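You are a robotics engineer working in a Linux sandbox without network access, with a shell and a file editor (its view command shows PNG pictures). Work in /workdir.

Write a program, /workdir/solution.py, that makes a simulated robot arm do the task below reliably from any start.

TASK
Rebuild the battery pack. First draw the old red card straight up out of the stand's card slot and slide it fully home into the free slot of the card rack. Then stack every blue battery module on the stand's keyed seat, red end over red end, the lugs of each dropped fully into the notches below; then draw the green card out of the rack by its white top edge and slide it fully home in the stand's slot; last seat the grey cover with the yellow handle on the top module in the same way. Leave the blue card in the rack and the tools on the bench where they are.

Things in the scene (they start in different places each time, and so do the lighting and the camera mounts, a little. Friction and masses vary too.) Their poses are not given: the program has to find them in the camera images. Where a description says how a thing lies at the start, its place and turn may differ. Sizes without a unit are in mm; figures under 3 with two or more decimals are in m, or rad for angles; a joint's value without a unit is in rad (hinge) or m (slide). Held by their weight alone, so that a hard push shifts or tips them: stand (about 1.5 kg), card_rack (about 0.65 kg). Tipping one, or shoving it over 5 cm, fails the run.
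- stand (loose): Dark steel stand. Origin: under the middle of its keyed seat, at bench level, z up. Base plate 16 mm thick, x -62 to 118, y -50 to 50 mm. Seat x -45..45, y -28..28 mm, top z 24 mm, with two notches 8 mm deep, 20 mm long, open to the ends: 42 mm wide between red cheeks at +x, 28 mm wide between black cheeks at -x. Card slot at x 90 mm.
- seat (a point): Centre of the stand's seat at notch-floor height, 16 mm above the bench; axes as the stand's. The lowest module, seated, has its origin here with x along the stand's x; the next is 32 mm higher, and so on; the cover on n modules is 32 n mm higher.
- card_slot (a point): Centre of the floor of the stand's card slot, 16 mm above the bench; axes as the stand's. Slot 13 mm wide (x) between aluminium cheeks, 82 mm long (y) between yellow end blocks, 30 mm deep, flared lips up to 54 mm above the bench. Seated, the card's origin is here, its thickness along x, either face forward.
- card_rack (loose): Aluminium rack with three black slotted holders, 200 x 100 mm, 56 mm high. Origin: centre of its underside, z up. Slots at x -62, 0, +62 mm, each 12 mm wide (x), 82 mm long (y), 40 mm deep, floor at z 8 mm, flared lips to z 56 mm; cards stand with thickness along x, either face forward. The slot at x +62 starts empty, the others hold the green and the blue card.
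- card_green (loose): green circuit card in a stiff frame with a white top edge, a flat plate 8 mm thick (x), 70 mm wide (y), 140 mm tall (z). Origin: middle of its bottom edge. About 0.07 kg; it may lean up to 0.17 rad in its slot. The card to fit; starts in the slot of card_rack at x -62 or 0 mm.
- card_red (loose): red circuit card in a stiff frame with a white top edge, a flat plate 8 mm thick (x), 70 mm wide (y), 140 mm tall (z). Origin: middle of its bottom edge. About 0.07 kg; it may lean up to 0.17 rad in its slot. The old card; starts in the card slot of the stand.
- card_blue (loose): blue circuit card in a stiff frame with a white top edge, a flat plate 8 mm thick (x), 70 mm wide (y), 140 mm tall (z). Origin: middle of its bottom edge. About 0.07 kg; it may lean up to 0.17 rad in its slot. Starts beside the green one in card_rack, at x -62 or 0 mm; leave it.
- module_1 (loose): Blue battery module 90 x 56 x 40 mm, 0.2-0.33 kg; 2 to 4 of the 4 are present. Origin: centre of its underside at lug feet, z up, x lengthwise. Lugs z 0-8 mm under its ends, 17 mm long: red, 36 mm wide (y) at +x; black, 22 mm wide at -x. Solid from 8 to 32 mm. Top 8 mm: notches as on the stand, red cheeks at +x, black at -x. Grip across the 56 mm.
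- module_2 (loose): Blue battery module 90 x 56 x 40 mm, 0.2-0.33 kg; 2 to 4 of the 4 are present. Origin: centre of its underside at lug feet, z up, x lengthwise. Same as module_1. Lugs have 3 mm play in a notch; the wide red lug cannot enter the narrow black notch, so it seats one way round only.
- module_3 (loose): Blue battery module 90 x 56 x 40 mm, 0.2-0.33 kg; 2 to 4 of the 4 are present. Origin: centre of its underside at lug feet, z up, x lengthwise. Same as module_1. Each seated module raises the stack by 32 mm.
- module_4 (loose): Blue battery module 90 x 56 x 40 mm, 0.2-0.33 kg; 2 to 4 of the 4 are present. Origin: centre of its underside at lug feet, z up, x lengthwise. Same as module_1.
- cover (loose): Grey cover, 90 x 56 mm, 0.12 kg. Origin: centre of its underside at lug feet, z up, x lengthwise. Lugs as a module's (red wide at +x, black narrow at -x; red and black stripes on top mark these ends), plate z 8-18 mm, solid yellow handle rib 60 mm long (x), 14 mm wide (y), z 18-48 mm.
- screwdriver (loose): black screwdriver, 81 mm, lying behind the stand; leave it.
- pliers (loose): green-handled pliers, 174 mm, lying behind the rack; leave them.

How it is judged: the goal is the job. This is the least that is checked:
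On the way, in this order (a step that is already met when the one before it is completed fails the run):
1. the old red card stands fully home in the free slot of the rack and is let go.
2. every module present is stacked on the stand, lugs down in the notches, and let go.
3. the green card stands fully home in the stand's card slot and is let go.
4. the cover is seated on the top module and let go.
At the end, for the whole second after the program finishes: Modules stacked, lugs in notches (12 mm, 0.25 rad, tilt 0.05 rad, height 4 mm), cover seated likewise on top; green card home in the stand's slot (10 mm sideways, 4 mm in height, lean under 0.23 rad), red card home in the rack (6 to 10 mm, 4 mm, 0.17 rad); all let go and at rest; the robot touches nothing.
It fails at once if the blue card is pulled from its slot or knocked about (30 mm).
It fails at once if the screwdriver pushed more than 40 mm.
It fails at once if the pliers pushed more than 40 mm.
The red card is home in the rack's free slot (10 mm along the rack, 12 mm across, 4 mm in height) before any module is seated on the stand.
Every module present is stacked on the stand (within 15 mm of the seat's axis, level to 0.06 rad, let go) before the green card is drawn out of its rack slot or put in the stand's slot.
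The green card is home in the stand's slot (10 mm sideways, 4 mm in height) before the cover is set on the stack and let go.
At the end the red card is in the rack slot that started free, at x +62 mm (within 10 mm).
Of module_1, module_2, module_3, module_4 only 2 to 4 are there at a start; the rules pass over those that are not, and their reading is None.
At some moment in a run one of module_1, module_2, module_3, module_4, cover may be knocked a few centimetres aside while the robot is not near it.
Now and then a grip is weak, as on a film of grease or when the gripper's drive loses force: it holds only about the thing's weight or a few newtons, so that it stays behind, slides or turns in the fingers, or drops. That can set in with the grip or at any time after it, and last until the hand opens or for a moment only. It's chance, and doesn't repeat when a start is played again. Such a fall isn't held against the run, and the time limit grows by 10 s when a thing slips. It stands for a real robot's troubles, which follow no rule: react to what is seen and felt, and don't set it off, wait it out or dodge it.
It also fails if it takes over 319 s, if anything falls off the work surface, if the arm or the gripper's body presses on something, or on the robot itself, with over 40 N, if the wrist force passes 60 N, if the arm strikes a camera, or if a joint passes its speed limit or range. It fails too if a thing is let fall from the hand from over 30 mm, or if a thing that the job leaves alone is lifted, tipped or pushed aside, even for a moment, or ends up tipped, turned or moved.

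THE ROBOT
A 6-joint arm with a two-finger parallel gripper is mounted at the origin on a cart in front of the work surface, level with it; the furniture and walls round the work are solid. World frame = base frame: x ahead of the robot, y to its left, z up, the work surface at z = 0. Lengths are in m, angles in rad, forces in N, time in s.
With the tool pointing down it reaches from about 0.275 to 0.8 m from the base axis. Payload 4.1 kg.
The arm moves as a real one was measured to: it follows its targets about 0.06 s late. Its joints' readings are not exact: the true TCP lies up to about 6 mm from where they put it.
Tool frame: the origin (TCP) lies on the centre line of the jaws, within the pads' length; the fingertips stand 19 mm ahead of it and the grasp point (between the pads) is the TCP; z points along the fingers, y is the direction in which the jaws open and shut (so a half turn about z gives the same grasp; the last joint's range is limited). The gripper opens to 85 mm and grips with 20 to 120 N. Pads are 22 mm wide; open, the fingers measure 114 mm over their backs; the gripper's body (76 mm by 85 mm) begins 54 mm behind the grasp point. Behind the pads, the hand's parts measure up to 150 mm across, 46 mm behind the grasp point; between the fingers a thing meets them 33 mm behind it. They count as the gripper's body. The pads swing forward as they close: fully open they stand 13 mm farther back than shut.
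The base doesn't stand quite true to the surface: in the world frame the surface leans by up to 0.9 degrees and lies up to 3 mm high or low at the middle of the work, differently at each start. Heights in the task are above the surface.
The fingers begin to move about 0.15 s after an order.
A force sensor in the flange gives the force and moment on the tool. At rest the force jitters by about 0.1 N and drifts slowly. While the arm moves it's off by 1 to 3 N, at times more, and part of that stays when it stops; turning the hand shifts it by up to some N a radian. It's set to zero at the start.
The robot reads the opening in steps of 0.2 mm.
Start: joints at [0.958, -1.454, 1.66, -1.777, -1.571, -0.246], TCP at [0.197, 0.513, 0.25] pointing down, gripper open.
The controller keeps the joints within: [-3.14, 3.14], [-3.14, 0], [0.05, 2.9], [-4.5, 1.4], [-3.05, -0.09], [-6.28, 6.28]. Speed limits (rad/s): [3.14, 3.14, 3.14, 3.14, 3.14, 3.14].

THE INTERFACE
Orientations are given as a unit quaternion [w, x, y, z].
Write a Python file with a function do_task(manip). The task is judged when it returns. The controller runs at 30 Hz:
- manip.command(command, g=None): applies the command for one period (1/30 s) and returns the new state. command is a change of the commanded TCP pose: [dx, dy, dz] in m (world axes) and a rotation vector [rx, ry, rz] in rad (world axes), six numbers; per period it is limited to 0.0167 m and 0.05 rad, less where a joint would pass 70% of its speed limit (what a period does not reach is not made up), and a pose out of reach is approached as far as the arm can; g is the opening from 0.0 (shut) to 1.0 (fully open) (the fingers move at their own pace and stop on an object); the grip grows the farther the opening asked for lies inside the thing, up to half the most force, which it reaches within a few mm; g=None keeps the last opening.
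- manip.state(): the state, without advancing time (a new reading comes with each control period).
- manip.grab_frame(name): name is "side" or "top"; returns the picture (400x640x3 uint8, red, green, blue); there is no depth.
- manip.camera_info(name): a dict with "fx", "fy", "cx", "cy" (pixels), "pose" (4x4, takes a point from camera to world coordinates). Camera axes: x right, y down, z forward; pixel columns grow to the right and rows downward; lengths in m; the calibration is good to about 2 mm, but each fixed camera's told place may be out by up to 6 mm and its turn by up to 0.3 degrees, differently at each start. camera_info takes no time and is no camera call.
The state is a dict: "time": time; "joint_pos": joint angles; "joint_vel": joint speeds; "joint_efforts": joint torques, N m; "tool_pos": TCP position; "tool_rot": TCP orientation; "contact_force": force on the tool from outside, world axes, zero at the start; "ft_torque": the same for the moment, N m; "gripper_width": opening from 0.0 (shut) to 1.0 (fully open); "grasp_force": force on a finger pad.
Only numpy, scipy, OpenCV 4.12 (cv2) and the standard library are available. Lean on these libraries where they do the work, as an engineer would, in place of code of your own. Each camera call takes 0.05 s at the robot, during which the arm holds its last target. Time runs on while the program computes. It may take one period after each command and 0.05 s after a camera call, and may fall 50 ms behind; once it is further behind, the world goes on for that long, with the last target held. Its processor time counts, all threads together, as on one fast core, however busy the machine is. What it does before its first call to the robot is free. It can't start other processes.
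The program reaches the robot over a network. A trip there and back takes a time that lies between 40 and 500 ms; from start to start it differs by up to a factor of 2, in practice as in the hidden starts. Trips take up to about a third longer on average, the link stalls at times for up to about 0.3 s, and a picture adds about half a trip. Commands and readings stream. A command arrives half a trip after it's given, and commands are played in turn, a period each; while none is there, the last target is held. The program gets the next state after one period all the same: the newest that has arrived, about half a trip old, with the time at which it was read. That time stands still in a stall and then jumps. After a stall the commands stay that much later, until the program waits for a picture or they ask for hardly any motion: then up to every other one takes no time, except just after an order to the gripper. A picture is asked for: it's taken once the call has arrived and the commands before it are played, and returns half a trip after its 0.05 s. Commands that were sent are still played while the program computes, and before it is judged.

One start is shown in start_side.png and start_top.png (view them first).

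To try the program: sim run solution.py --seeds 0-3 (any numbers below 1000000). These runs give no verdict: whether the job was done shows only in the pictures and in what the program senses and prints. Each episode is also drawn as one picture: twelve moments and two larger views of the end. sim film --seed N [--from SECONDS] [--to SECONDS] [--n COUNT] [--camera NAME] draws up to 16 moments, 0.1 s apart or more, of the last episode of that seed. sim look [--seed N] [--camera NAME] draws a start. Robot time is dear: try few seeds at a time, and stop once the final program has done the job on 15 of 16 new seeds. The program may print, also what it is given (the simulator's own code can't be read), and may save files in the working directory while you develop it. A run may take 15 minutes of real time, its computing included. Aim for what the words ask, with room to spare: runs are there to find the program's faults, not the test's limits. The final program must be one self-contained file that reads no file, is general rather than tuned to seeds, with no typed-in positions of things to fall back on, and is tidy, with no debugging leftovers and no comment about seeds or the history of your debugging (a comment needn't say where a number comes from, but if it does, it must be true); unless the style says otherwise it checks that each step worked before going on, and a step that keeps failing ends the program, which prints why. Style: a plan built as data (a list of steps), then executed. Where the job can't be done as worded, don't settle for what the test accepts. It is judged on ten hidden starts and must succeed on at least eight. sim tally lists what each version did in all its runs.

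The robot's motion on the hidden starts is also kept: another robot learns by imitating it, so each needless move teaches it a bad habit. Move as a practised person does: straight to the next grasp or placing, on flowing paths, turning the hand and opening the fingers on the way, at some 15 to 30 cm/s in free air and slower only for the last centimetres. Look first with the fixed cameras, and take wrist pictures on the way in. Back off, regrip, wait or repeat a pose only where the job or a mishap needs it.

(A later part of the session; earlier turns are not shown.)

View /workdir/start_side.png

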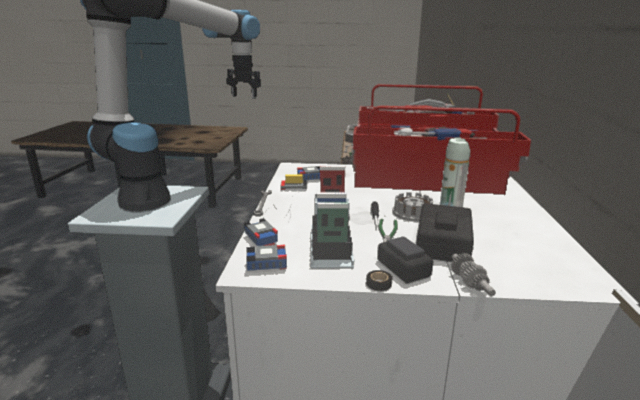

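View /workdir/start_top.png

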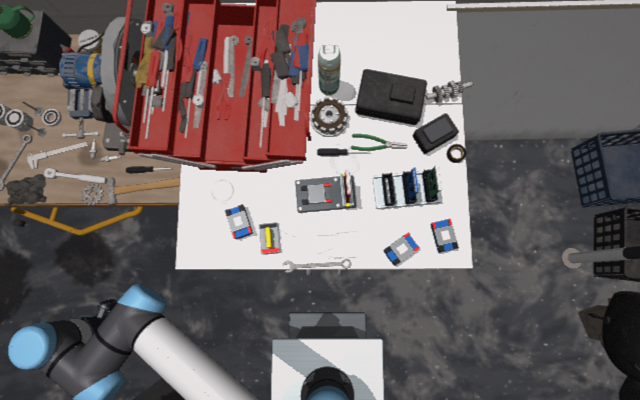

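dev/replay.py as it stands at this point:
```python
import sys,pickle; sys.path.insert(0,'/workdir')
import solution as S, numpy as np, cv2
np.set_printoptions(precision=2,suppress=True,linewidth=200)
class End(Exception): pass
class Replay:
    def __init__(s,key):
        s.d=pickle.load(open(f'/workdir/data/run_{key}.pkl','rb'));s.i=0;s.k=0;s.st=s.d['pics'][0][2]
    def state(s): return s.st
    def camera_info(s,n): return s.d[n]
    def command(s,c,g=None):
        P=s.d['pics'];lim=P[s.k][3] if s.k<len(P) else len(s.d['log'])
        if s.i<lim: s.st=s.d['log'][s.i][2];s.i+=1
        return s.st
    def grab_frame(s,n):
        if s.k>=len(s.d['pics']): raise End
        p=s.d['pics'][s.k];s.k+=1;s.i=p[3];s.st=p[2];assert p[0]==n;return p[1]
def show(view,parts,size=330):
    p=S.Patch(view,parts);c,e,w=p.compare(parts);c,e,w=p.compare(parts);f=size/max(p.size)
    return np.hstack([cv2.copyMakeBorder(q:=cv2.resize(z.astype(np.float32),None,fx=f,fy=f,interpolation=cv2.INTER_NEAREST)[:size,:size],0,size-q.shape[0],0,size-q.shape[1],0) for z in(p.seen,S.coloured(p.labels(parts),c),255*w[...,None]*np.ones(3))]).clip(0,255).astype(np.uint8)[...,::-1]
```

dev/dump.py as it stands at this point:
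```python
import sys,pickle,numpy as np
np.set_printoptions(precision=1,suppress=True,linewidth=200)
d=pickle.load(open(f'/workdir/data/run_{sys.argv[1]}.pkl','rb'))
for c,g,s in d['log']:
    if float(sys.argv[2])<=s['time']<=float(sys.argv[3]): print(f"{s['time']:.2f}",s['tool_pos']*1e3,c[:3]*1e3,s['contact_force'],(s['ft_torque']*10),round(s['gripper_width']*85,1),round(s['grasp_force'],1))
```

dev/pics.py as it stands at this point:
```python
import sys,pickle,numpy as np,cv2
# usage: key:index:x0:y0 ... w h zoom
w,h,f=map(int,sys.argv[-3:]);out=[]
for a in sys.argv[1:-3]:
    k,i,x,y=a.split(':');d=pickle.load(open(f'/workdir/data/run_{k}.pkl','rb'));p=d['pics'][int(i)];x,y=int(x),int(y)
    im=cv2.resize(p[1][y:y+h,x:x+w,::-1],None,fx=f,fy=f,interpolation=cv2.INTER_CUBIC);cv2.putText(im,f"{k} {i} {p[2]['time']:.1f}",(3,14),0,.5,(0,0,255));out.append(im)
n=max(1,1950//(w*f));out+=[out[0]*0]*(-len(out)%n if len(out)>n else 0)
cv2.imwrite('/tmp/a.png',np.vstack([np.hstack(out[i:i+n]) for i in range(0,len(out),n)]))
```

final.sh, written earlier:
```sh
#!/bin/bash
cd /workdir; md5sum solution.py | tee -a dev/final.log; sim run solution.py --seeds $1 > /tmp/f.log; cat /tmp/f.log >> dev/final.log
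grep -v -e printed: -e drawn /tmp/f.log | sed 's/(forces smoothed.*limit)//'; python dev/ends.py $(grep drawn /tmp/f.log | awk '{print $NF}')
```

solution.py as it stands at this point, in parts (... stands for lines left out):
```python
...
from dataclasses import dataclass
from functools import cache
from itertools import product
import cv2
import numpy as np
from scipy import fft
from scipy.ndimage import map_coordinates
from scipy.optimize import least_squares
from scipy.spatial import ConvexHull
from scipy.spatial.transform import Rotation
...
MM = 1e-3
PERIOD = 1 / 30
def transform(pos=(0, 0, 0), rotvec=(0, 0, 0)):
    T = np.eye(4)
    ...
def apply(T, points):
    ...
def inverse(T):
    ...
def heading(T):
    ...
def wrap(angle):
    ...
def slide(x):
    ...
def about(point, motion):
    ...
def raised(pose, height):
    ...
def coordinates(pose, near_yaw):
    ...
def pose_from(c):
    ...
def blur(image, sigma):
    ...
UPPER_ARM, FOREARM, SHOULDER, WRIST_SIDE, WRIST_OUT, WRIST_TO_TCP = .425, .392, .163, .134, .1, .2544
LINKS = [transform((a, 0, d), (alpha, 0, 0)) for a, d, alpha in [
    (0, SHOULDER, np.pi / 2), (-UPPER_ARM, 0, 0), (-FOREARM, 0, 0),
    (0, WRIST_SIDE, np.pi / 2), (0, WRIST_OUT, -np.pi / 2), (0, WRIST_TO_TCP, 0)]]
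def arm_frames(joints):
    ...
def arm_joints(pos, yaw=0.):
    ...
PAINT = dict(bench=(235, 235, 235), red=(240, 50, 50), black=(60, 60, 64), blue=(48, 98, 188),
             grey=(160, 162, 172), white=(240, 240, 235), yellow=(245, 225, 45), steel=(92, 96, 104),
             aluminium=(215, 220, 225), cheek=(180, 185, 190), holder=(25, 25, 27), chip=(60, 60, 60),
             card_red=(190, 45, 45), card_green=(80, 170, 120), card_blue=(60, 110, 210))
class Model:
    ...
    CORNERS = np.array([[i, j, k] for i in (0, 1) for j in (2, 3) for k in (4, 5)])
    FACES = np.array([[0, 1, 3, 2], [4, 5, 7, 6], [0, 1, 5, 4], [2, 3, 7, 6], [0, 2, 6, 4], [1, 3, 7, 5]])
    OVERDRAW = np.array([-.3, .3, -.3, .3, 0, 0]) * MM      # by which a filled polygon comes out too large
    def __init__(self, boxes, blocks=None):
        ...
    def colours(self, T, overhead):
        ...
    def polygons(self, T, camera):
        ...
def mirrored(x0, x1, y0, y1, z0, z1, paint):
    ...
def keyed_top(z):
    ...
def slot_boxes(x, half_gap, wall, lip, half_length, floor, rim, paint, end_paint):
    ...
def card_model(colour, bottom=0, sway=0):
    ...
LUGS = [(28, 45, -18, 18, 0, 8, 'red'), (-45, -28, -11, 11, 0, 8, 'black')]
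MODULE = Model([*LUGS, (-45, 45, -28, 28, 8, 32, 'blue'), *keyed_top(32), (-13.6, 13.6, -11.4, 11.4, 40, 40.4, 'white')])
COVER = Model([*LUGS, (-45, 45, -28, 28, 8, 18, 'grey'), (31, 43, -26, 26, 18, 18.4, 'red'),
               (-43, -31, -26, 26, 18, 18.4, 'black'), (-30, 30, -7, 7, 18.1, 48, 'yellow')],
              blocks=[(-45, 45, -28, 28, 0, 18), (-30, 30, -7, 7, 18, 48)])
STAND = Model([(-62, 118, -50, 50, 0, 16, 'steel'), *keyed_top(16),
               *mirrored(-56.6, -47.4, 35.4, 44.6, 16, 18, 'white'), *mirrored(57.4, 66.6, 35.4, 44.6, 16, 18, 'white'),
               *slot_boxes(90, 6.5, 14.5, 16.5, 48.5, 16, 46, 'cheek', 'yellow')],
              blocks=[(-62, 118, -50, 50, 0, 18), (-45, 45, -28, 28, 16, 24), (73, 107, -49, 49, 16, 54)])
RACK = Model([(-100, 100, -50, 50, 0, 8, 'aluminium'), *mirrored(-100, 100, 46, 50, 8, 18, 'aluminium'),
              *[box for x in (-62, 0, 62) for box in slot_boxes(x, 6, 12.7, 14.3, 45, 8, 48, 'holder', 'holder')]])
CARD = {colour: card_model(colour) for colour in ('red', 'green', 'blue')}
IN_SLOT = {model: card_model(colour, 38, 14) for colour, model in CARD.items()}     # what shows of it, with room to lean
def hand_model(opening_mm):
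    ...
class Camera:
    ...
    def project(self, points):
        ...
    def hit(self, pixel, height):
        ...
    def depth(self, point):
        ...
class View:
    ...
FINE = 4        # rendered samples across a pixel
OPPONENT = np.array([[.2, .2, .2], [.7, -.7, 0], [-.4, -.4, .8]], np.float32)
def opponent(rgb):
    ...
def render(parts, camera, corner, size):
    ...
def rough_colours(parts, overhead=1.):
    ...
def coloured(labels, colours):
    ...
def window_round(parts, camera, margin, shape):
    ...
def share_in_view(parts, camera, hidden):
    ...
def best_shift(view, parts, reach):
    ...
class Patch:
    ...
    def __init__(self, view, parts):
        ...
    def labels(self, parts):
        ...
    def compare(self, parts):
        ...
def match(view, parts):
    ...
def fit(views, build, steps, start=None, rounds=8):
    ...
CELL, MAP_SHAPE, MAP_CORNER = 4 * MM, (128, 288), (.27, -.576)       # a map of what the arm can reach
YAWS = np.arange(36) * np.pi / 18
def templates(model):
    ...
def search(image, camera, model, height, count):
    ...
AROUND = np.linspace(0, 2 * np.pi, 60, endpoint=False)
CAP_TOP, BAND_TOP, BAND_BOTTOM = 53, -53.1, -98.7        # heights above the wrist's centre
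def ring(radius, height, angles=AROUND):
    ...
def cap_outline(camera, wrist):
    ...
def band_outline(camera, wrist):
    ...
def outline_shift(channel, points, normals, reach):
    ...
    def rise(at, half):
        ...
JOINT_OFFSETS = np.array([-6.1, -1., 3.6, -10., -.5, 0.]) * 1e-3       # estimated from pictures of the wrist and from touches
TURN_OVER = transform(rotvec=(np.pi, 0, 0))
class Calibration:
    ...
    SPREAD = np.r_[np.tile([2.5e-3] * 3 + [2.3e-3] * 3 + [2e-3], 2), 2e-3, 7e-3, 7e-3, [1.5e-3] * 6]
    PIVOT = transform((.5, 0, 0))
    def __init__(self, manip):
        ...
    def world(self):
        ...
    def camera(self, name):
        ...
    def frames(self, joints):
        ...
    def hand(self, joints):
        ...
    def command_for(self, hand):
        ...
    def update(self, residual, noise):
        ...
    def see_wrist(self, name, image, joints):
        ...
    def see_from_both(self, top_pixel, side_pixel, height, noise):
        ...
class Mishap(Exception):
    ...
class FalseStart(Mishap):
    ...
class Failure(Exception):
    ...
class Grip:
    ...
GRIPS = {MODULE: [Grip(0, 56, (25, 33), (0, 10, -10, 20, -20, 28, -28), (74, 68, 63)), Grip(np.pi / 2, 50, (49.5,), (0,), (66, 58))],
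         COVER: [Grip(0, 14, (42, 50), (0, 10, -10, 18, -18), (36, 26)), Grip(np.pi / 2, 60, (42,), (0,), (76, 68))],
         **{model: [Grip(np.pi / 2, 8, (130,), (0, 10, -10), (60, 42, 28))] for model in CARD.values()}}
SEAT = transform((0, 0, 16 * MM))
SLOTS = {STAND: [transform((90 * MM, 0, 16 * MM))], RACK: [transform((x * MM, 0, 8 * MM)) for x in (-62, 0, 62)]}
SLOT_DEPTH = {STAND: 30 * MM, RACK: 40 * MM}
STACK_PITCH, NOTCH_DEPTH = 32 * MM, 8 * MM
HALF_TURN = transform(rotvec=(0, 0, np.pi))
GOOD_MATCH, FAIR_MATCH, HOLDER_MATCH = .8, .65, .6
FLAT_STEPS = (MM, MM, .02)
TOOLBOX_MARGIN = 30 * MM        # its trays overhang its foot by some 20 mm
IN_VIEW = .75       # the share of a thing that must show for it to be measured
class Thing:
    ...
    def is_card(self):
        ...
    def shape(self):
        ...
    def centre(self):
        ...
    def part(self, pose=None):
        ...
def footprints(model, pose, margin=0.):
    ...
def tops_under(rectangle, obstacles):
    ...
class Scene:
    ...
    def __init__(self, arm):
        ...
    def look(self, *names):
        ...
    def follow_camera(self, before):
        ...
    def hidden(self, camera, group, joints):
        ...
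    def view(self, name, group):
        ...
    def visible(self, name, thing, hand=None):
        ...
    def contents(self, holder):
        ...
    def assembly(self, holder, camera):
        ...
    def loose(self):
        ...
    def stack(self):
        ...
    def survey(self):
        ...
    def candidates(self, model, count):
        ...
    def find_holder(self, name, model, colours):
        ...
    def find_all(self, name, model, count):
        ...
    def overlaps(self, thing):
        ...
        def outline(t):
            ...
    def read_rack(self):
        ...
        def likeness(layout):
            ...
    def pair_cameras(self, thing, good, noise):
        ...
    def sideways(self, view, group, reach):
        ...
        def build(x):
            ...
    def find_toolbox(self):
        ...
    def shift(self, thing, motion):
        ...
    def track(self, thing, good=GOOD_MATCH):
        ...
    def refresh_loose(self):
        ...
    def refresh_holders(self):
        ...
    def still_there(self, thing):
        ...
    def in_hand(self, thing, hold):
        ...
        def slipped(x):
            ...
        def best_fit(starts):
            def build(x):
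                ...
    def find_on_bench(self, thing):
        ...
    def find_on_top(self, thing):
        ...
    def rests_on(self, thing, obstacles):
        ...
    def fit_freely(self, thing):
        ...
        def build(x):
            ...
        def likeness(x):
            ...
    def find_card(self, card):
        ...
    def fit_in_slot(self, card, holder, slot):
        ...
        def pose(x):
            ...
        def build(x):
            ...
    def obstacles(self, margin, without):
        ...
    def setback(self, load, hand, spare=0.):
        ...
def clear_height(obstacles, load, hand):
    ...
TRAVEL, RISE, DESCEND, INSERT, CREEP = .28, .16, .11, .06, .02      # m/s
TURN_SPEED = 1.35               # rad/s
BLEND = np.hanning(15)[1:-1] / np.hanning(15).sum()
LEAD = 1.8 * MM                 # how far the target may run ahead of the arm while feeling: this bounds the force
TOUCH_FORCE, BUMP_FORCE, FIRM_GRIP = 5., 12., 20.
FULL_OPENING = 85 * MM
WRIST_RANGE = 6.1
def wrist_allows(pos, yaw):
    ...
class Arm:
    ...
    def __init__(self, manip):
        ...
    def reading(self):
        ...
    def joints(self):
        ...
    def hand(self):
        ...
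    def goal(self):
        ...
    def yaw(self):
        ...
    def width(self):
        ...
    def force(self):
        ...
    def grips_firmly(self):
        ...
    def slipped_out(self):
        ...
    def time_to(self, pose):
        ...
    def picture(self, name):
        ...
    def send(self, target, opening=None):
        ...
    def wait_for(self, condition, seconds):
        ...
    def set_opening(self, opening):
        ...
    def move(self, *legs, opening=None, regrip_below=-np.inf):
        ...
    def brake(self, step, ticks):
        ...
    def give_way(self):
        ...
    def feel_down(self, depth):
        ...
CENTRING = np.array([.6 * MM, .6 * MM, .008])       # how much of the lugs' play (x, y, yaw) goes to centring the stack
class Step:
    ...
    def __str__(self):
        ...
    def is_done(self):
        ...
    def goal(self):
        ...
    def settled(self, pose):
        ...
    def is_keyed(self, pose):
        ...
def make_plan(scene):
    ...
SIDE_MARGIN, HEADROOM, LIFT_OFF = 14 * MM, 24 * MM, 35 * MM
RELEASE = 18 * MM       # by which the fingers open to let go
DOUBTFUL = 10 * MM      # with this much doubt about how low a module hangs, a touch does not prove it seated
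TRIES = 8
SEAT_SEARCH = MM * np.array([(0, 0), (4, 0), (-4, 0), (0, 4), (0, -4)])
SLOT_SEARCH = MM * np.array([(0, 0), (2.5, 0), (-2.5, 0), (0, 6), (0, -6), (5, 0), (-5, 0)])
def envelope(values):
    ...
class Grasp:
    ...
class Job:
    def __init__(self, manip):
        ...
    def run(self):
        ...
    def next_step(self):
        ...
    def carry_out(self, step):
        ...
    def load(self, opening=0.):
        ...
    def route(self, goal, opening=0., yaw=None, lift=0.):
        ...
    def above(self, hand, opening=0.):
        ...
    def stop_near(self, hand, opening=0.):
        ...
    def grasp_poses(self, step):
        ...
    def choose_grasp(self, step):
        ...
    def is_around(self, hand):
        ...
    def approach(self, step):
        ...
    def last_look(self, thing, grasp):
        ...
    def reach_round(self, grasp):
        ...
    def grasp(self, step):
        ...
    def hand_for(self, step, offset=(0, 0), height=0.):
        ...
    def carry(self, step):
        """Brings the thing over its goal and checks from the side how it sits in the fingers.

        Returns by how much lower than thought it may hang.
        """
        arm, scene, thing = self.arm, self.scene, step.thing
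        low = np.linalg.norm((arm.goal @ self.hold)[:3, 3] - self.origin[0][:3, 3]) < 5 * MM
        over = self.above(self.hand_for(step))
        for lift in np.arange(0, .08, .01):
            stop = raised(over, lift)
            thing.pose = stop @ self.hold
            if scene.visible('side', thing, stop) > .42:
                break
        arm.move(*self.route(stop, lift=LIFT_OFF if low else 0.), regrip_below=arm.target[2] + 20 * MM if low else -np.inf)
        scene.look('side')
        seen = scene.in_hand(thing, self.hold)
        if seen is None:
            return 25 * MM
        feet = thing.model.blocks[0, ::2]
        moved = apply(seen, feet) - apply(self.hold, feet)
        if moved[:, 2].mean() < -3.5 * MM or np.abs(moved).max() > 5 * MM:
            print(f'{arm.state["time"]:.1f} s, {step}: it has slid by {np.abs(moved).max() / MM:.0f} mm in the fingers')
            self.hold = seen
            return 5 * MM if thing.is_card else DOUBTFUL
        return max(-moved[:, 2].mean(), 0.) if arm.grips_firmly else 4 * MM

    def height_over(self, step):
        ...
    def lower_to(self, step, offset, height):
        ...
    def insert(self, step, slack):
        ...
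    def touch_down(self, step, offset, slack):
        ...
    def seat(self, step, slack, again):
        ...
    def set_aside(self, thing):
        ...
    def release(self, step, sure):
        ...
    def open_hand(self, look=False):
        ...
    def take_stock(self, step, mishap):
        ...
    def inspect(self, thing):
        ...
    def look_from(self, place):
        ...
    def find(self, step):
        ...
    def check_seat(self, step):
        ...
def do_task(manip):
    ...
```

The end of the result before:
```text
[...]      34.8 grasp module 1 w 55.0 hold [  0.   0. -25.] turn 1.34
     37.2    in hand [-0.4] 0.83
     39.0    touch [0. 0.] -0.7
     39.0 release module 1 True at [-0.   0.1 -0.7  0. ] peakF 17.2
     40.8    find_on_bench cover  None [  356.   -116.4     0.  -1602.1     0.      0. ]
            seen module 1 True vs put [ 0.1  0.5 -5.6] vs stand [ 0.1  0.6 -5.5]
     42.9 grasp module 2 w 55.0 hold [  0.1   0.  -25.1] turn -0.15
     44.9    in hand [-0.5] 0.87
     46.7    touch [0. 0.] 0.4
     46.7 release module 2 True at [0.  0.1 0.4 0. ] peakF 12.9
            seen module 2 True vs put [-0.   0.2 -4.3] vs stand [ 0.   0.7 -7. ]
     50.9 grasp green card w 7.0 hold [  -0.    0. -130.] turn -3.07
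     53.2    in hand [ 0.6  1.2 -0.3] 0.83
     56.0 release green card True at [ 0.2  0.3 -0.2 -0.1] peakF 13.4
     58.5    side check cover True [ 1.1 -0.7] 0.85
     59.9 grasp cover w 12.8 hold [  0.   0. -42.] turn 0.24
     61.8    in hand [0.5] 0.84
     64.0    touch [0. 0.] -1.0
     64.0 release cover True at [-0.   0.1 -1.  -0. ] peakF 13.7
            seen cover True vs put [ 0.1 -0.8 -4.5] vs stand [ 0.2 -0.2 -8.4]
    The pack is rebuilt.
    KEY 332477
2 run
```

```bash
cd /workdir && export OMP_NUM_THREADS=1; cat > /tmp/ih.py <<'EOF'
import sys; sys.path.insert(0,'/workdir/dev')
from replay import *
key=sys.argv[1]; r=Replay(key); j=S.Job(r); ih=S.Scene.in_hand; out=[]; f0=S.fit; log=[]
def fit(*a,**k): res=f0(*a,**k); log.append(res); return res
S.fit=fit
def in_hand(s,t,h):
    log.clear(); res=ih(s,t,h)
    if not t.is_card:
        v=s.view('side',[t]); print(round(s.arm.state['time'],1),t.name,[(x*1e3,round(q,3)) for x,q in log],'rest',round(S.match(v,[t.part(s.arm.hand@h)]),3),'vis',s.visible('side',t),'torque',np.array(s.arm.state['ft_torque']),s.arm.width)
        out.append(np.hstack([show(v,[t.part(s.arm.hand@h)],300),show(v,[t.part(s.arm.hand@res)],300)]))
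    return res
S.Scene.in_hand=in_hand
try: j.run()
except (End,AssertionError): pass
cv2.imwrite('/tmp/a.png',np.clip(np.vstack(out)*1.6,0,255).astype(np.uint8))
EOF
python /tmp/ih.py 321559; python dev/dump.py 321559 21.2 22.3 | head -40
```

View /tmp/a.png

```text
15.7 module 2 [(array([-0.42]), 0.872)] rest 0.877 vis 0.4473684210526316 torque [-0.29 -0.15 -0.23] 0.054998185011709604
21.9 s, module 1 to the stand: the grip weakened
26.9 module 1 [(array([5.33]), 0.892), (array([  -3.12, -206.29]), 0.898)] rest 0.616 vis 0.6224899598393574 torque [-0.27 -0.12 -0.21] 0.054998185011709604
26.9 s, module 1 to the stand: it has slid by 5 mm in the fingers
29.4 s, module 1 to the stand: it may not be home, and needs a look
21.34 [457.  298.7  24.3] [0. 0. 0.] [ 3.8 -1.5  0.4] [-0.9 -2.3 -1.1] 73.5 0.0
21.38 [457.  298.7  24.3] [0. 0. 0.] [ 3.6 -1.4  0.4] [-0.9 -2.4 -1.2] 69.4 0.0
21.42 [457.  298.7  24.3] [0. 0. 0.] [ 3.4 -1.6  0.2] [-1.  -2.3 -1.1] 63.6 0.0
21.44 [457.  298.7  24.3] [0. 0. 0.] [ 3.6 -1.6  0.4] [-1.  -2.2 -1.2] 60.0 0.0
21.48 [457.  298.6  24.3] [0. 0. 0.] [-3.8 -2.1 32.9] [-1.1 14.5 -1. ] 55.3 37.4
21.51 [457.2 298.8  24.6] [0. 0. 0.] [ 3.  -1.7  2.6] [-0.5 -0.4 -0.9] 55.0 65.2
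21.55 [457.2 298.8  24.5] [-0. -0.  0.] [ 3.6 -1.9  3.6] [-0.9 -1.9 -1. ] 55.0 65.0
21.58 [457.1 298.8  24.5] [-0.  -0.   0.2] [ 3.4 -1.7  3.2] [-0.8 -1.8 -1. ] 55.0 65.1
21.62 [457.1 298.8  24.5] [-0.  -0.   0.5] [ 3.5 -1.8  3.2] [-0.7 -1.9 -1.1] 55.0 65.1
21.64 [457.1 298.8  24.5] [-0.  -0.   0.9] [ 3.5 -1.7  3. ] [-0.5 -2.3 -1.1] 55.0 65.1
21.68 [457.1 298.8  24.5] [-0.  -0.   1.6] [ 4.3 -0.9  1.2] [ 1.  -4.2 -0.9] 55.0 64.9
21.72 [457.  298.7  24.6] [-0.  -0.   2.3] [ 3.5 -1.4 -1.9] [-0.6 -2.6 -0.9] 55.0 64.5
21.74 [456.9 298.7  24.8] [-0.  -0.1  3. ] [ 3.3 -1.6 -3.1] [-1.2 -1.9 -0.9] 55.5 27.8
21.77 [456.8 298.6  25.4] [-0.  -0.2  3.8] [ 3.3 -1.3 -1.2] [-0.4 -2.2 -1.3] 55.6 11.6
21.82 [456.7 298.6  27.1] [-0.  -0.1  2.5] [ 3.9 -1.  -1.6] [-0.1 -2.4 -1. ] 55.6 9.0
21.85 [456.7 298.5  29.3] [-0.  -0.1  1.3] [ 3.8 -0.9 -1.8] [ 0.1 -2.2 -1. ] 55.6 8.3
21.88 [456.7 298.5  31.3] [0. 0. 0.] [ 3.7 -0.5 -1.9] [ 0.8 -2.4 -0.9] 55.6 7.7
21.92 [456.8 298.4  35.4] [0. 0. 0.] [ 3.4 -1.1 -0.2] [-0.3 -2.2 -0.9] 55.6 6.6
21.94 [456.9 298.4  37.6] [0. 0. 0.] [ 3.7 -2.1  0.8] [-1.2 -2.1 -0.9] 55.6 6.1
21.97 [457.  298.3  39.2] [0. 0. 0.] [ 3.1 -2.3  0.7] [-2.  -1.7 -0.9] 55.6 5.8
22.02 [457.1 298.3  40.5] [ 0.   0.  -0.7] [ 3.5 -1.8 -0.1] [-1.5 -2.4 -0.7] 55.6 5.5
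22.05 [457.1 298.3  40.6] [ 0.   0.  -0.7] [ 4.2 -1.4  0.1] [-0.6 -3.5 -0.8] 55.6 5.9
22.07 [457.1 298.3  40.6] [ 0.   0.  -0.2] [ 3.9 -1.6  0.6] [-1.  -3.2 -0.9] 55.6 7.2
22.11 [457.1 298.3  40.5] [ 0.   0.  -0.1] [ 3.4 -1.3  1. ] [-0.9 -2.2 -0.8] 55.6 8.0
22.14 [457.1 298.3  40.1] [ 0.   0.  -0.1] [ 3.2 -1.2  0.9] [-0.6 -1.9 -1. ] 55.6 8.2
22.18 [457.1 298.3  39.5] [ 0.   0.  -0.4] [ 3.6 -0.9  0.4] [ 0.4 -2.4 -1. ] 55.6 8.4
22.20 [457.  298.3  39.2] [ 0.   0.  -0.6] [ 3.9 -0.9  0.5] [ 0.8 -2.7 -1. ] 55.6 8.5
22.23 [457.  298.3  39. ] [ 0.   0.  -0.3] [ 3.6 -0.7  0.5] [ 1.1 -2.6 -1. ] 55.6 8.6
22.28 [457.  298.3  38.7] [ 0.   0.  -0.2] [ 3.4 -0.6  1. ] [ 0.6 -2.2 -0.8] 55.6 8.7
```

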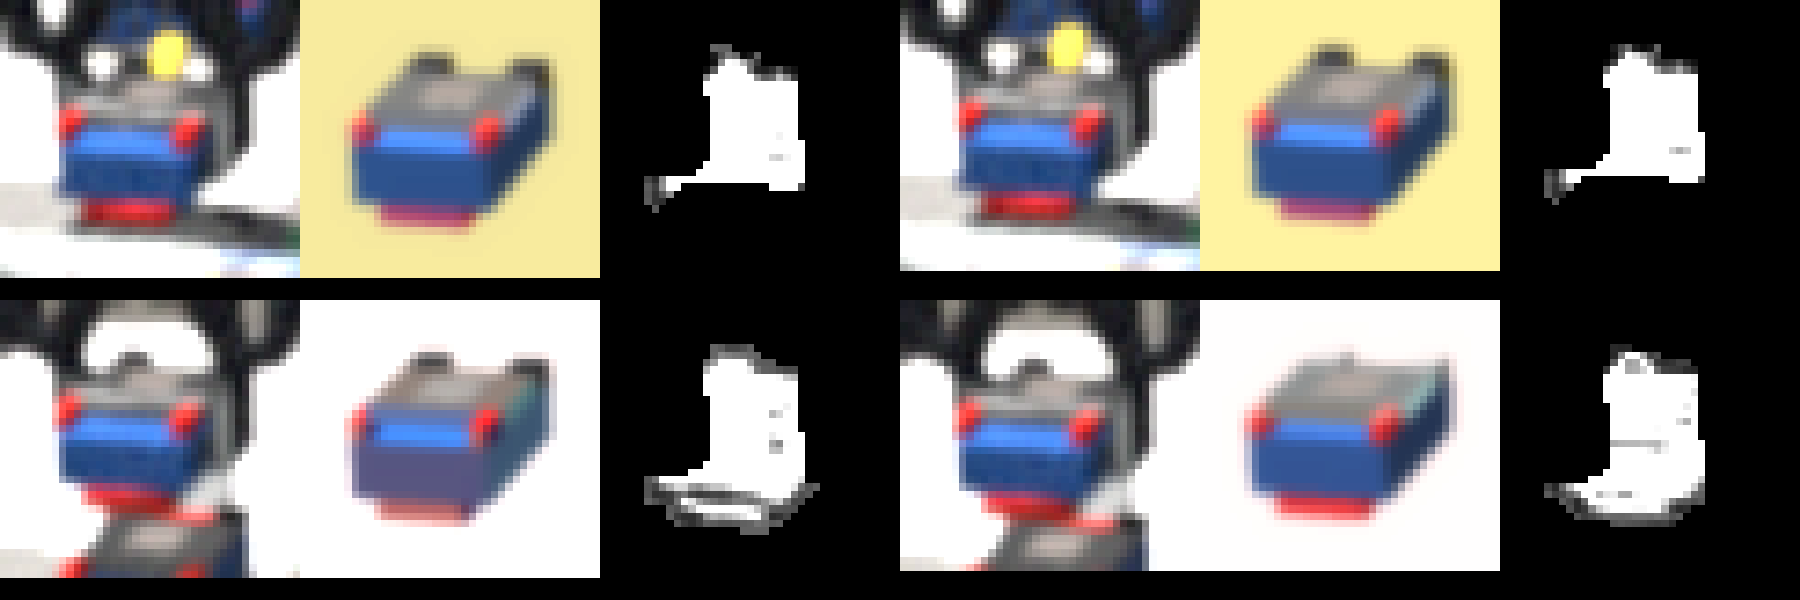

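```bash
cd /workdir && export OMP_NUM_THREADS=1; cat > /tmp/ih2.py <<'EOF'
import sys; sys.path.insert(0,'/workdir/dev')
from replay import *
key=sys.argv[1]; r=Replay(key); j=S.Job(r); ih=S.Scene.in_hand; out=[]
up=S.Calibration.update
def update(self,res,noise):
    m=np.atleast_1d(res()); up(self,res,noise); print('      upd',round(r.st['time'],1),m)
S.Calibration.update=update
def in_hand(s,t,h):
    res=ih(s,t,h)
    if not t.is_card:
        cam=s.calibration.camera('side'); P=s.arm.hand@h; c=np.rint(cam.project(P[:3,3])).astype(int); x0,y0=c[0]-25,c[1]-50; f=12
        im=cv2.resize(np.clip(s.pictures['side'][y0:y0+65,x0:x0+50,::-1]*1.6,0,255).astype(np.uint8),None,fx=f,fy=f,interpolation=cv2.INTER_CUBIC); raw=im.copy()
        for q in t.model.polygons(P,cam)[0]: cv2.polylines(im,[np.rint((q-(x0,y0)+.5)*f).astype(np.int32)],True,(0,255,0),1)
        out.append(np.hstack([raw[:,100:500],im[:,100:500]])); print(t.name,s.arm.state['joint_vel'],s.arm.hand[:3,3]*1e3,s.arm.goal[:3,3]*1e3)
    return res
S.Scene.in_hand=in_hand
try: j.run()
except (End,AssertionError): pass
cv2.imwrite('/tmp/a.png',np.hstack(out))
EOF
python /tmp/ih2.py 321559 | tail -14; python dev/dump.py 321559 24.6 29.3 | awk 'NR%3==0'
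```

View /tmp/a.png

```text
      upd 17.5 [0.04 0.09]
      upd 19.6 [ 0.04 -0.02]
      upd 21.3 [-0.05  0.04]
21.9 s, module 1 to the stand: the grip weakened
      upd 24.7 [-0.04  0.03]
      upd 26.9 [0.12 0.06]
module 1 [ 0.  0.  0.  0. -0. -0.] [487.45 -21.94 105.26] [487.   -22.14 105.45]
26.9 s, module 1 to the stand: it has slid by 5 mm in the fingers
29.4 s, module 1 to the stand: it may not be home, and needs a look
      upd 31.0 [-0.21  0.15]
      upd 31.0 [-0.11  0.08]
      upd 33.1 [ 0.06 -0.06]
      upd 33.1 [-0.1  -0.07]
      upd 34.4 [ 0.05 -0.05]
24.88 [457.  298.7  24.3] [0. 0. 0.] [ 3.3 -1.9  0.1] [-1.2 -1.9 -0.7] 57.6 0.0
24.99 [457.1 298.7  24.5] [-0.  -0.   0.2] [ 3.  -2.   2.8] [-1.3 -1.2 -0.8] 55.0 64.8
25.08 [457.1 298.8  24.5] [-0.  -0.   1.6] [ 4.  -1.4  0.5] [-0.2 -4.  -0.9] 55.0 64.8
25.18 [456.7 298.6  25.4] [-0.  -0.2  3.8] [ 3.6 -1.8 -3.2] [-1.2 -2.  -0.9] 55.0 64.4
25.28 [456.6 298.4  31.2] [ 0.2 -1.9  5. ] [ 3.1 -1.5 -4. ] [-0.8 -2.  -1. ] 55.0 64.4
25.39 [456.7 296.8  44.4] [ 0.5 -5.1  4.8] [ 2.5 -0.3 -2.8] [ 0.4 -1.9 -1.1] 55.0 64.4
25.49 [457.6 288.7  59.4] [ 0.7 -7.7  4.3] [ 3.7 -0.2 -1.9] [ 1.3 -2.  -1.2] 55.0 64.4
25.58 [459.1 272.8  72.4] [ 0.8 -8.5  3.2] [ 3.7  1.  -2.7] [ 0.7 -2.  -1.1] 55.0 64.3
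25.68 [461.4 249.4  84.9] [ 0.9 -8.9  1.5] [ 5.1 -0.5 -1.8] [-0.5 -2.  -1.4] 55.0 64.3
25.78 [463.9 223.7  93.5] [ 0.9 -9.1  0.6] [ 4.  -2.6 -0.9] [-1.1 -2.2 -1.3] 55.0 64.3
25.89 [466.7 194.7  97.6] [ 0.9 -9.1  0.5] [ 2.9 -2.1 -2.3] [-1.3 -2.5 -1.6] 55.0 64.2
25.98 [469.  169.6  99.1] [ 0.9 -9.1  0.5] [ 3.6 -3.3 -2.2] [-1.9 -2.2 -1.7] 55.0 64.2
26.07 [471.4 144.5 100.2] [ 0.9 -9.1  0.3] [ 2.6 -2.8 -1.6] [-2.  -2.2 -1.9] 55.0 64.2
26.18 [474.3 114.8 101.7] [ 0.9 -9.1  0.1] [ 3.3 -3.  -1.3] [-2.2 -2.1 -1.9] 55.0 64.2
26.28 [476.9  87.5 102.6] [ 0.9 -9.1 -0. ] [ 2.1 -3.4 -2.1] [-2.3 -2.  -1.8] 55.0 64.2
26.38 [479.6  60.1 102.9] [ 0.9 -8.9 -0.1] [ 3.  -4.2 -3. ] [-2.6 -2.  -2.1] 55.0 64.2
26.49 [482.4  30.6 102.7] [ 0.7 -6.7 -0.1] [ 3.7 -3.4 -3.6] [-2.9 -1.8 -2.2] 55.0 64.2
26.59 [484.8   5.4 102.5] [ 0.3 -3.  -0. ] [ 2.6 -4.7 -3.5] [-4.7 -1.8 -2.2] 55.0 64.2
26.69 [486.5 -11.8 102.3] [ 0.  -0.4 -0. ] [ 2.1 -6.1 -2.9] [-5.5 -1.8 -2.1] 55.0 64.2
27.13 [487.2 -19.1 102.3] [ 0.  0. -0.] [ 2.4 -4.6 -2.5] [-3.  -1.4 -2.2] 55.0 64.2
27.23 [487.2 -19.1 102.3] [ 0.   0.  -0.6] [ 2.1 -4.6 -2.4] [-2.9 -1.2 -2.1] 55.0 64.2
27.33 [487.2 -19.1 101.8] [ 0.   0.  -1.9] [ 2.1 -4.3 -2.1] [-3.  -1.3 -2. ] 55.0 64.2
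27.43 [487.3 -19.1  99.3] [ 0.   0.  -2.2] [ 2.4 -4.5 -2. ] [-2.8 -1.5 -2. ] 55.0 64.2
27.53 [487.3 -19.   93.2] [ 0.  0. -1.] [ 2.3 -4.4 -2.2] [-3.  -1.6 -2.3] 55.0 64.2
27.63 [487.2 -19.   87.2] [ 0.   0.  -0.1] [ 1.7 -4.9 -2.5] [-3.1 -1.5 -2.2] 55.0 64.2
27.73 [487.2 -18.9  84.6] [ 0.   0.  -0.5] [ 2.2 -5.1 -2.7] [-3.2 -1.6 -2.3] 55.0 64.2
27.84 [487.3 -19.   83.9] [ 0.   0.  -0.2] [ 2.1 -4.9 -2.5] [-3.2 -1.4 -2.1] 55.0 64.2
27.94 [487.3 -19.   82.5] [ 0.   0.  -0.5] [ 2.2 -4.8 -2.6] [-3.2 -1.5 -2.2] 55.0 64.2
28.04 [487.3 -19.   81.5] [ 0.   0.  -0.4] [ 1.9 -4.8 -1.6] [-3.3 -1.5 -2.2] 55.0 64.2
28.14 [487.3 -19.   80.4] [ 0.   0.  -0.4] [ 2.  -4.7 -2.3] [-2.9 -1.2 -2.1] 55.0 64.2
28.23 [487.3 -19.   79.3] [ 0.   0.  -0.4] [ 2.4 -5.  -2.5] [-3.4 -1.6 -2.3] 55.0 64.2
28.34 [487.3 -19.   78.1] [ 0.   0.  -0.3] [ 2.6 -4.9 -2.3] [-3.2 -1.5 -2.1] 55.0 64.2
28.44 [487.3 -19.   77. ] [ 0.   0.  -0.1] [ 2.4 -5.  -2.1] [-3.1 -1.5 -2. ] 55.0 64.2
28.52 [487.3 -19.   76.1] [ 0.   0.  -0.2] [ 2.1 -4.9 -2.3] [-3.1 -1.4 -2.2] 55.0 64.2
28.64 [487.3 -19.   74.9] [ 0.   0.  -0.4] [ 1.8 -4.5 -2.4] [-3.  -1.4 -2.2] 55.0 64.2
28.74 [487.3 -19.   73.8] [ 0.   0.  -0.3] [ 1.8 -4.7 -2.3] [-3.  -1.5 -2.1] 55.0 64.2
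28.84 [487.3 -19.   72.6] [ 0.   0.  -0.5] [ 2.3 -5.2 -2.2] [-3.3 -1.5 -2.2] 55.0 64.2
28.94 [487.3 -19.   71.6] [ 0.   0.  -0.4] [ 2.2 -4.9 -2.3] [-2.9 -1.3 -2.1] 55.0 64.2
29.03 [487.3 -19.   70.5] [ 0.   0.  -0.3] [ 2.  -4.9 -2.3] [-3.1 -1.4 -2.2] 55.0 64.2
29.13 [487.5 -19.   69.7] [0.  0.  1.6] [-2.2 -3.7 12.9] [ 1.5 14.8 -2.1] 55.0 70.9
29.23 [487.8 -19.1  69.5] [0. 0. 0.] [-2.4 -3.4 17.5] [ 2.1 16.6 -2.2] 55.0 74.3
```

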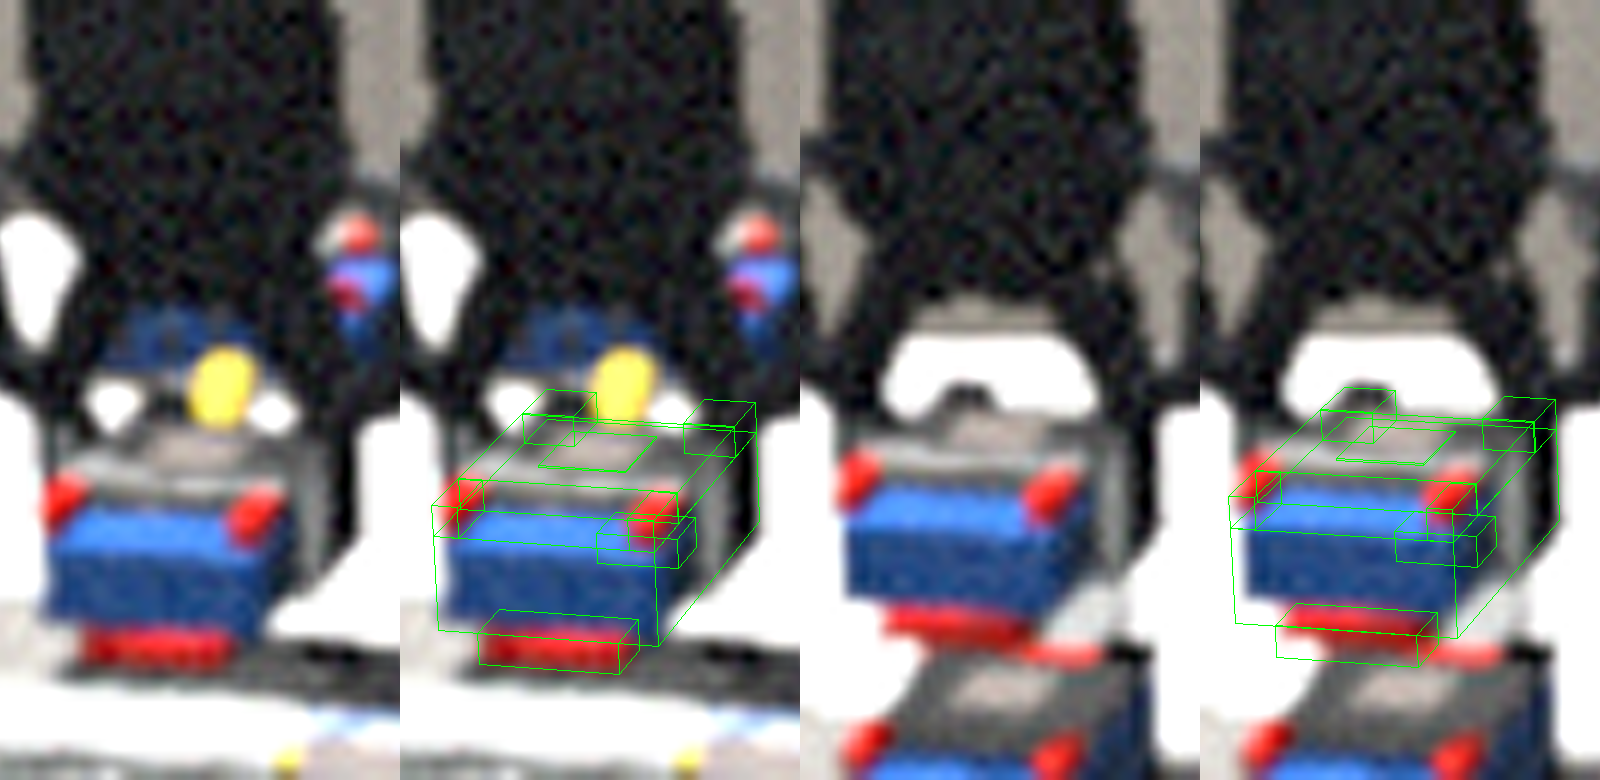

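```bash
cd /workdir && python - <<'EOF'
import pickle
d=pickle.load(open('data/run_321559.pkl','rb'))
print([(i,p[0],round(p[2]['time'],1)) for i,p in enumerate(d['pics'])])
EOF
python dev/pics.py 321559:0:180:190 321559:6:180:190 321559:10:180:190 321559:11:180:190 321559:1:255:150 321559:7:255:150 321559:9:255:150 321559:14:255:150 96 80 5
```

View /tmp/a.png

```text
[(0, 'top', 0.7), (1, 'side', 0.9), (2, 'top', 4.5), (3, 'side', 4.7), (4, 'top', 5.4), (5, 'side', 7.4), (6, 'top', 10.7), (7, 'side', 12.5), (8, 'top', 13.6), (9, 'side', 15.7), (10, 'top', 17.5), (11, 'top', 19.6), (12, 'top', 21.3), (13, 'top', 24.7), (14, 'side', 26.9), (15, 'top', 30.8), (16, 'side', 31.0), (17, 'top', 33.0), (18, 'side', 33.1), (19, 'top', 34.4)]
```

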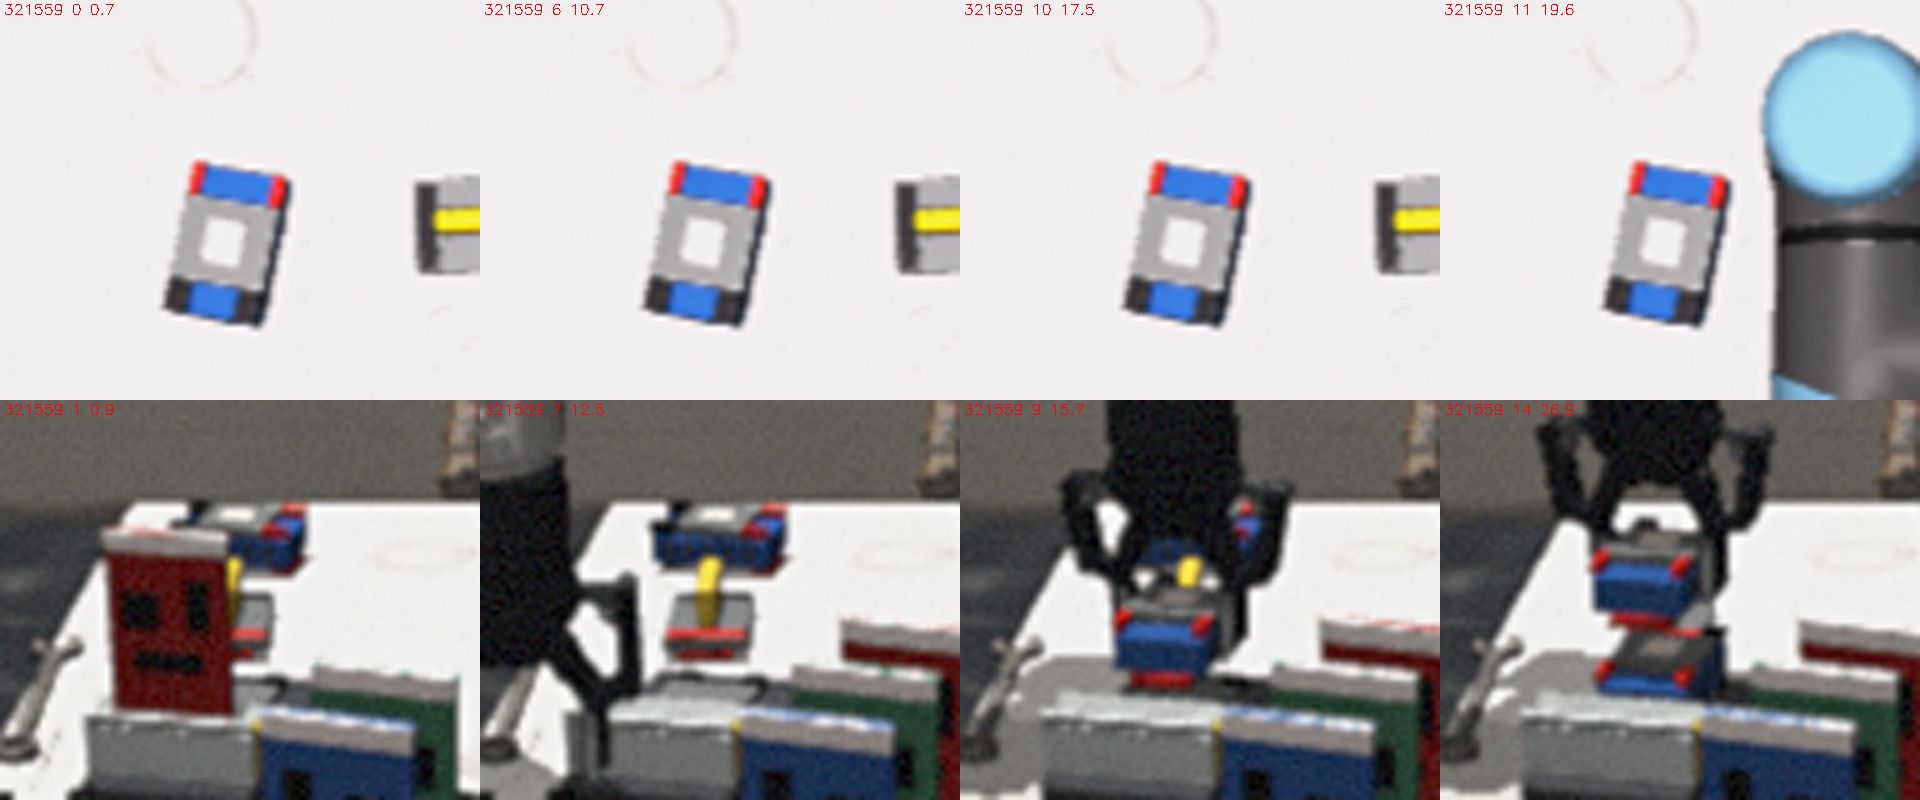

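```bash
cd /workdir && python - <<'EOF'
s=open('solution.py').read()
def rep(a,b):
    global s
    assert s.count(a)==1,a
    s=s.replace(a,b)
rep("""        if moved[:, 2].mean() < -3.5 * MM or np.abs(moved).max() > 5 * MM:
""","""        drop = -moved[:, 2].mean()
        if drop > 3.5 * MM or np.abs(moved + (0, 0, drop)).max() > 4.5 * MM:
""")
rep("""        return max(-moved[:, 2].mean(), 0.) if arm.grips_firmly else 4 * MM
""","""        return max(abs(drop), 0. if arm.grips_firmly else 4 * MM)      # a near end that looks higher means a far end that is lower
""")
open('solution.py','w').write(s)
EOF
awk 'length>140{print NR": "length}' solution.py; dev/final.sh 300-303
```

View /tmp/e.png

```text
529af8d2fc9c9b1cb6a4925fc6e1fe08  solution.py
seed 300: ran (62.56 s, 0.55 s of it while the program computed)
  peaks : {'wrist_N': 24.02, 'joint_speed': 0.52}
    The pack is rebuilt.
seed 301: ran (60.72 s, 1.27 s of it while the program computed)
  peaks : {'wrist_N': 29.94, 'joint_speed': 0.59}
    57.4 s, cover to the stand: it may not be home, and needs a look
    The pack is rebuilt.
seed 302: ran (61.03 s, 0.61 s of it while the program computed)
  peaks : {'wrist_N': 27.43, 'joint_speed': 0.49}
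    The pack is rebuilt.
seed 303: ran (64.05 s, 1.31 s of it while the program computed)
  peaks : {'wrist_N': 22.06, 'joint_speed': 0.56}
    37.6 s, module 4 to the stand: the lugs do not drop into the notches
    40.5 s, module 4 to the stand: it has slid by 13 mm in the fingers
    43.1 s, module 4 to the stand: it may not be home, and needs a look
    The pack is rebuilt.
4 run
```

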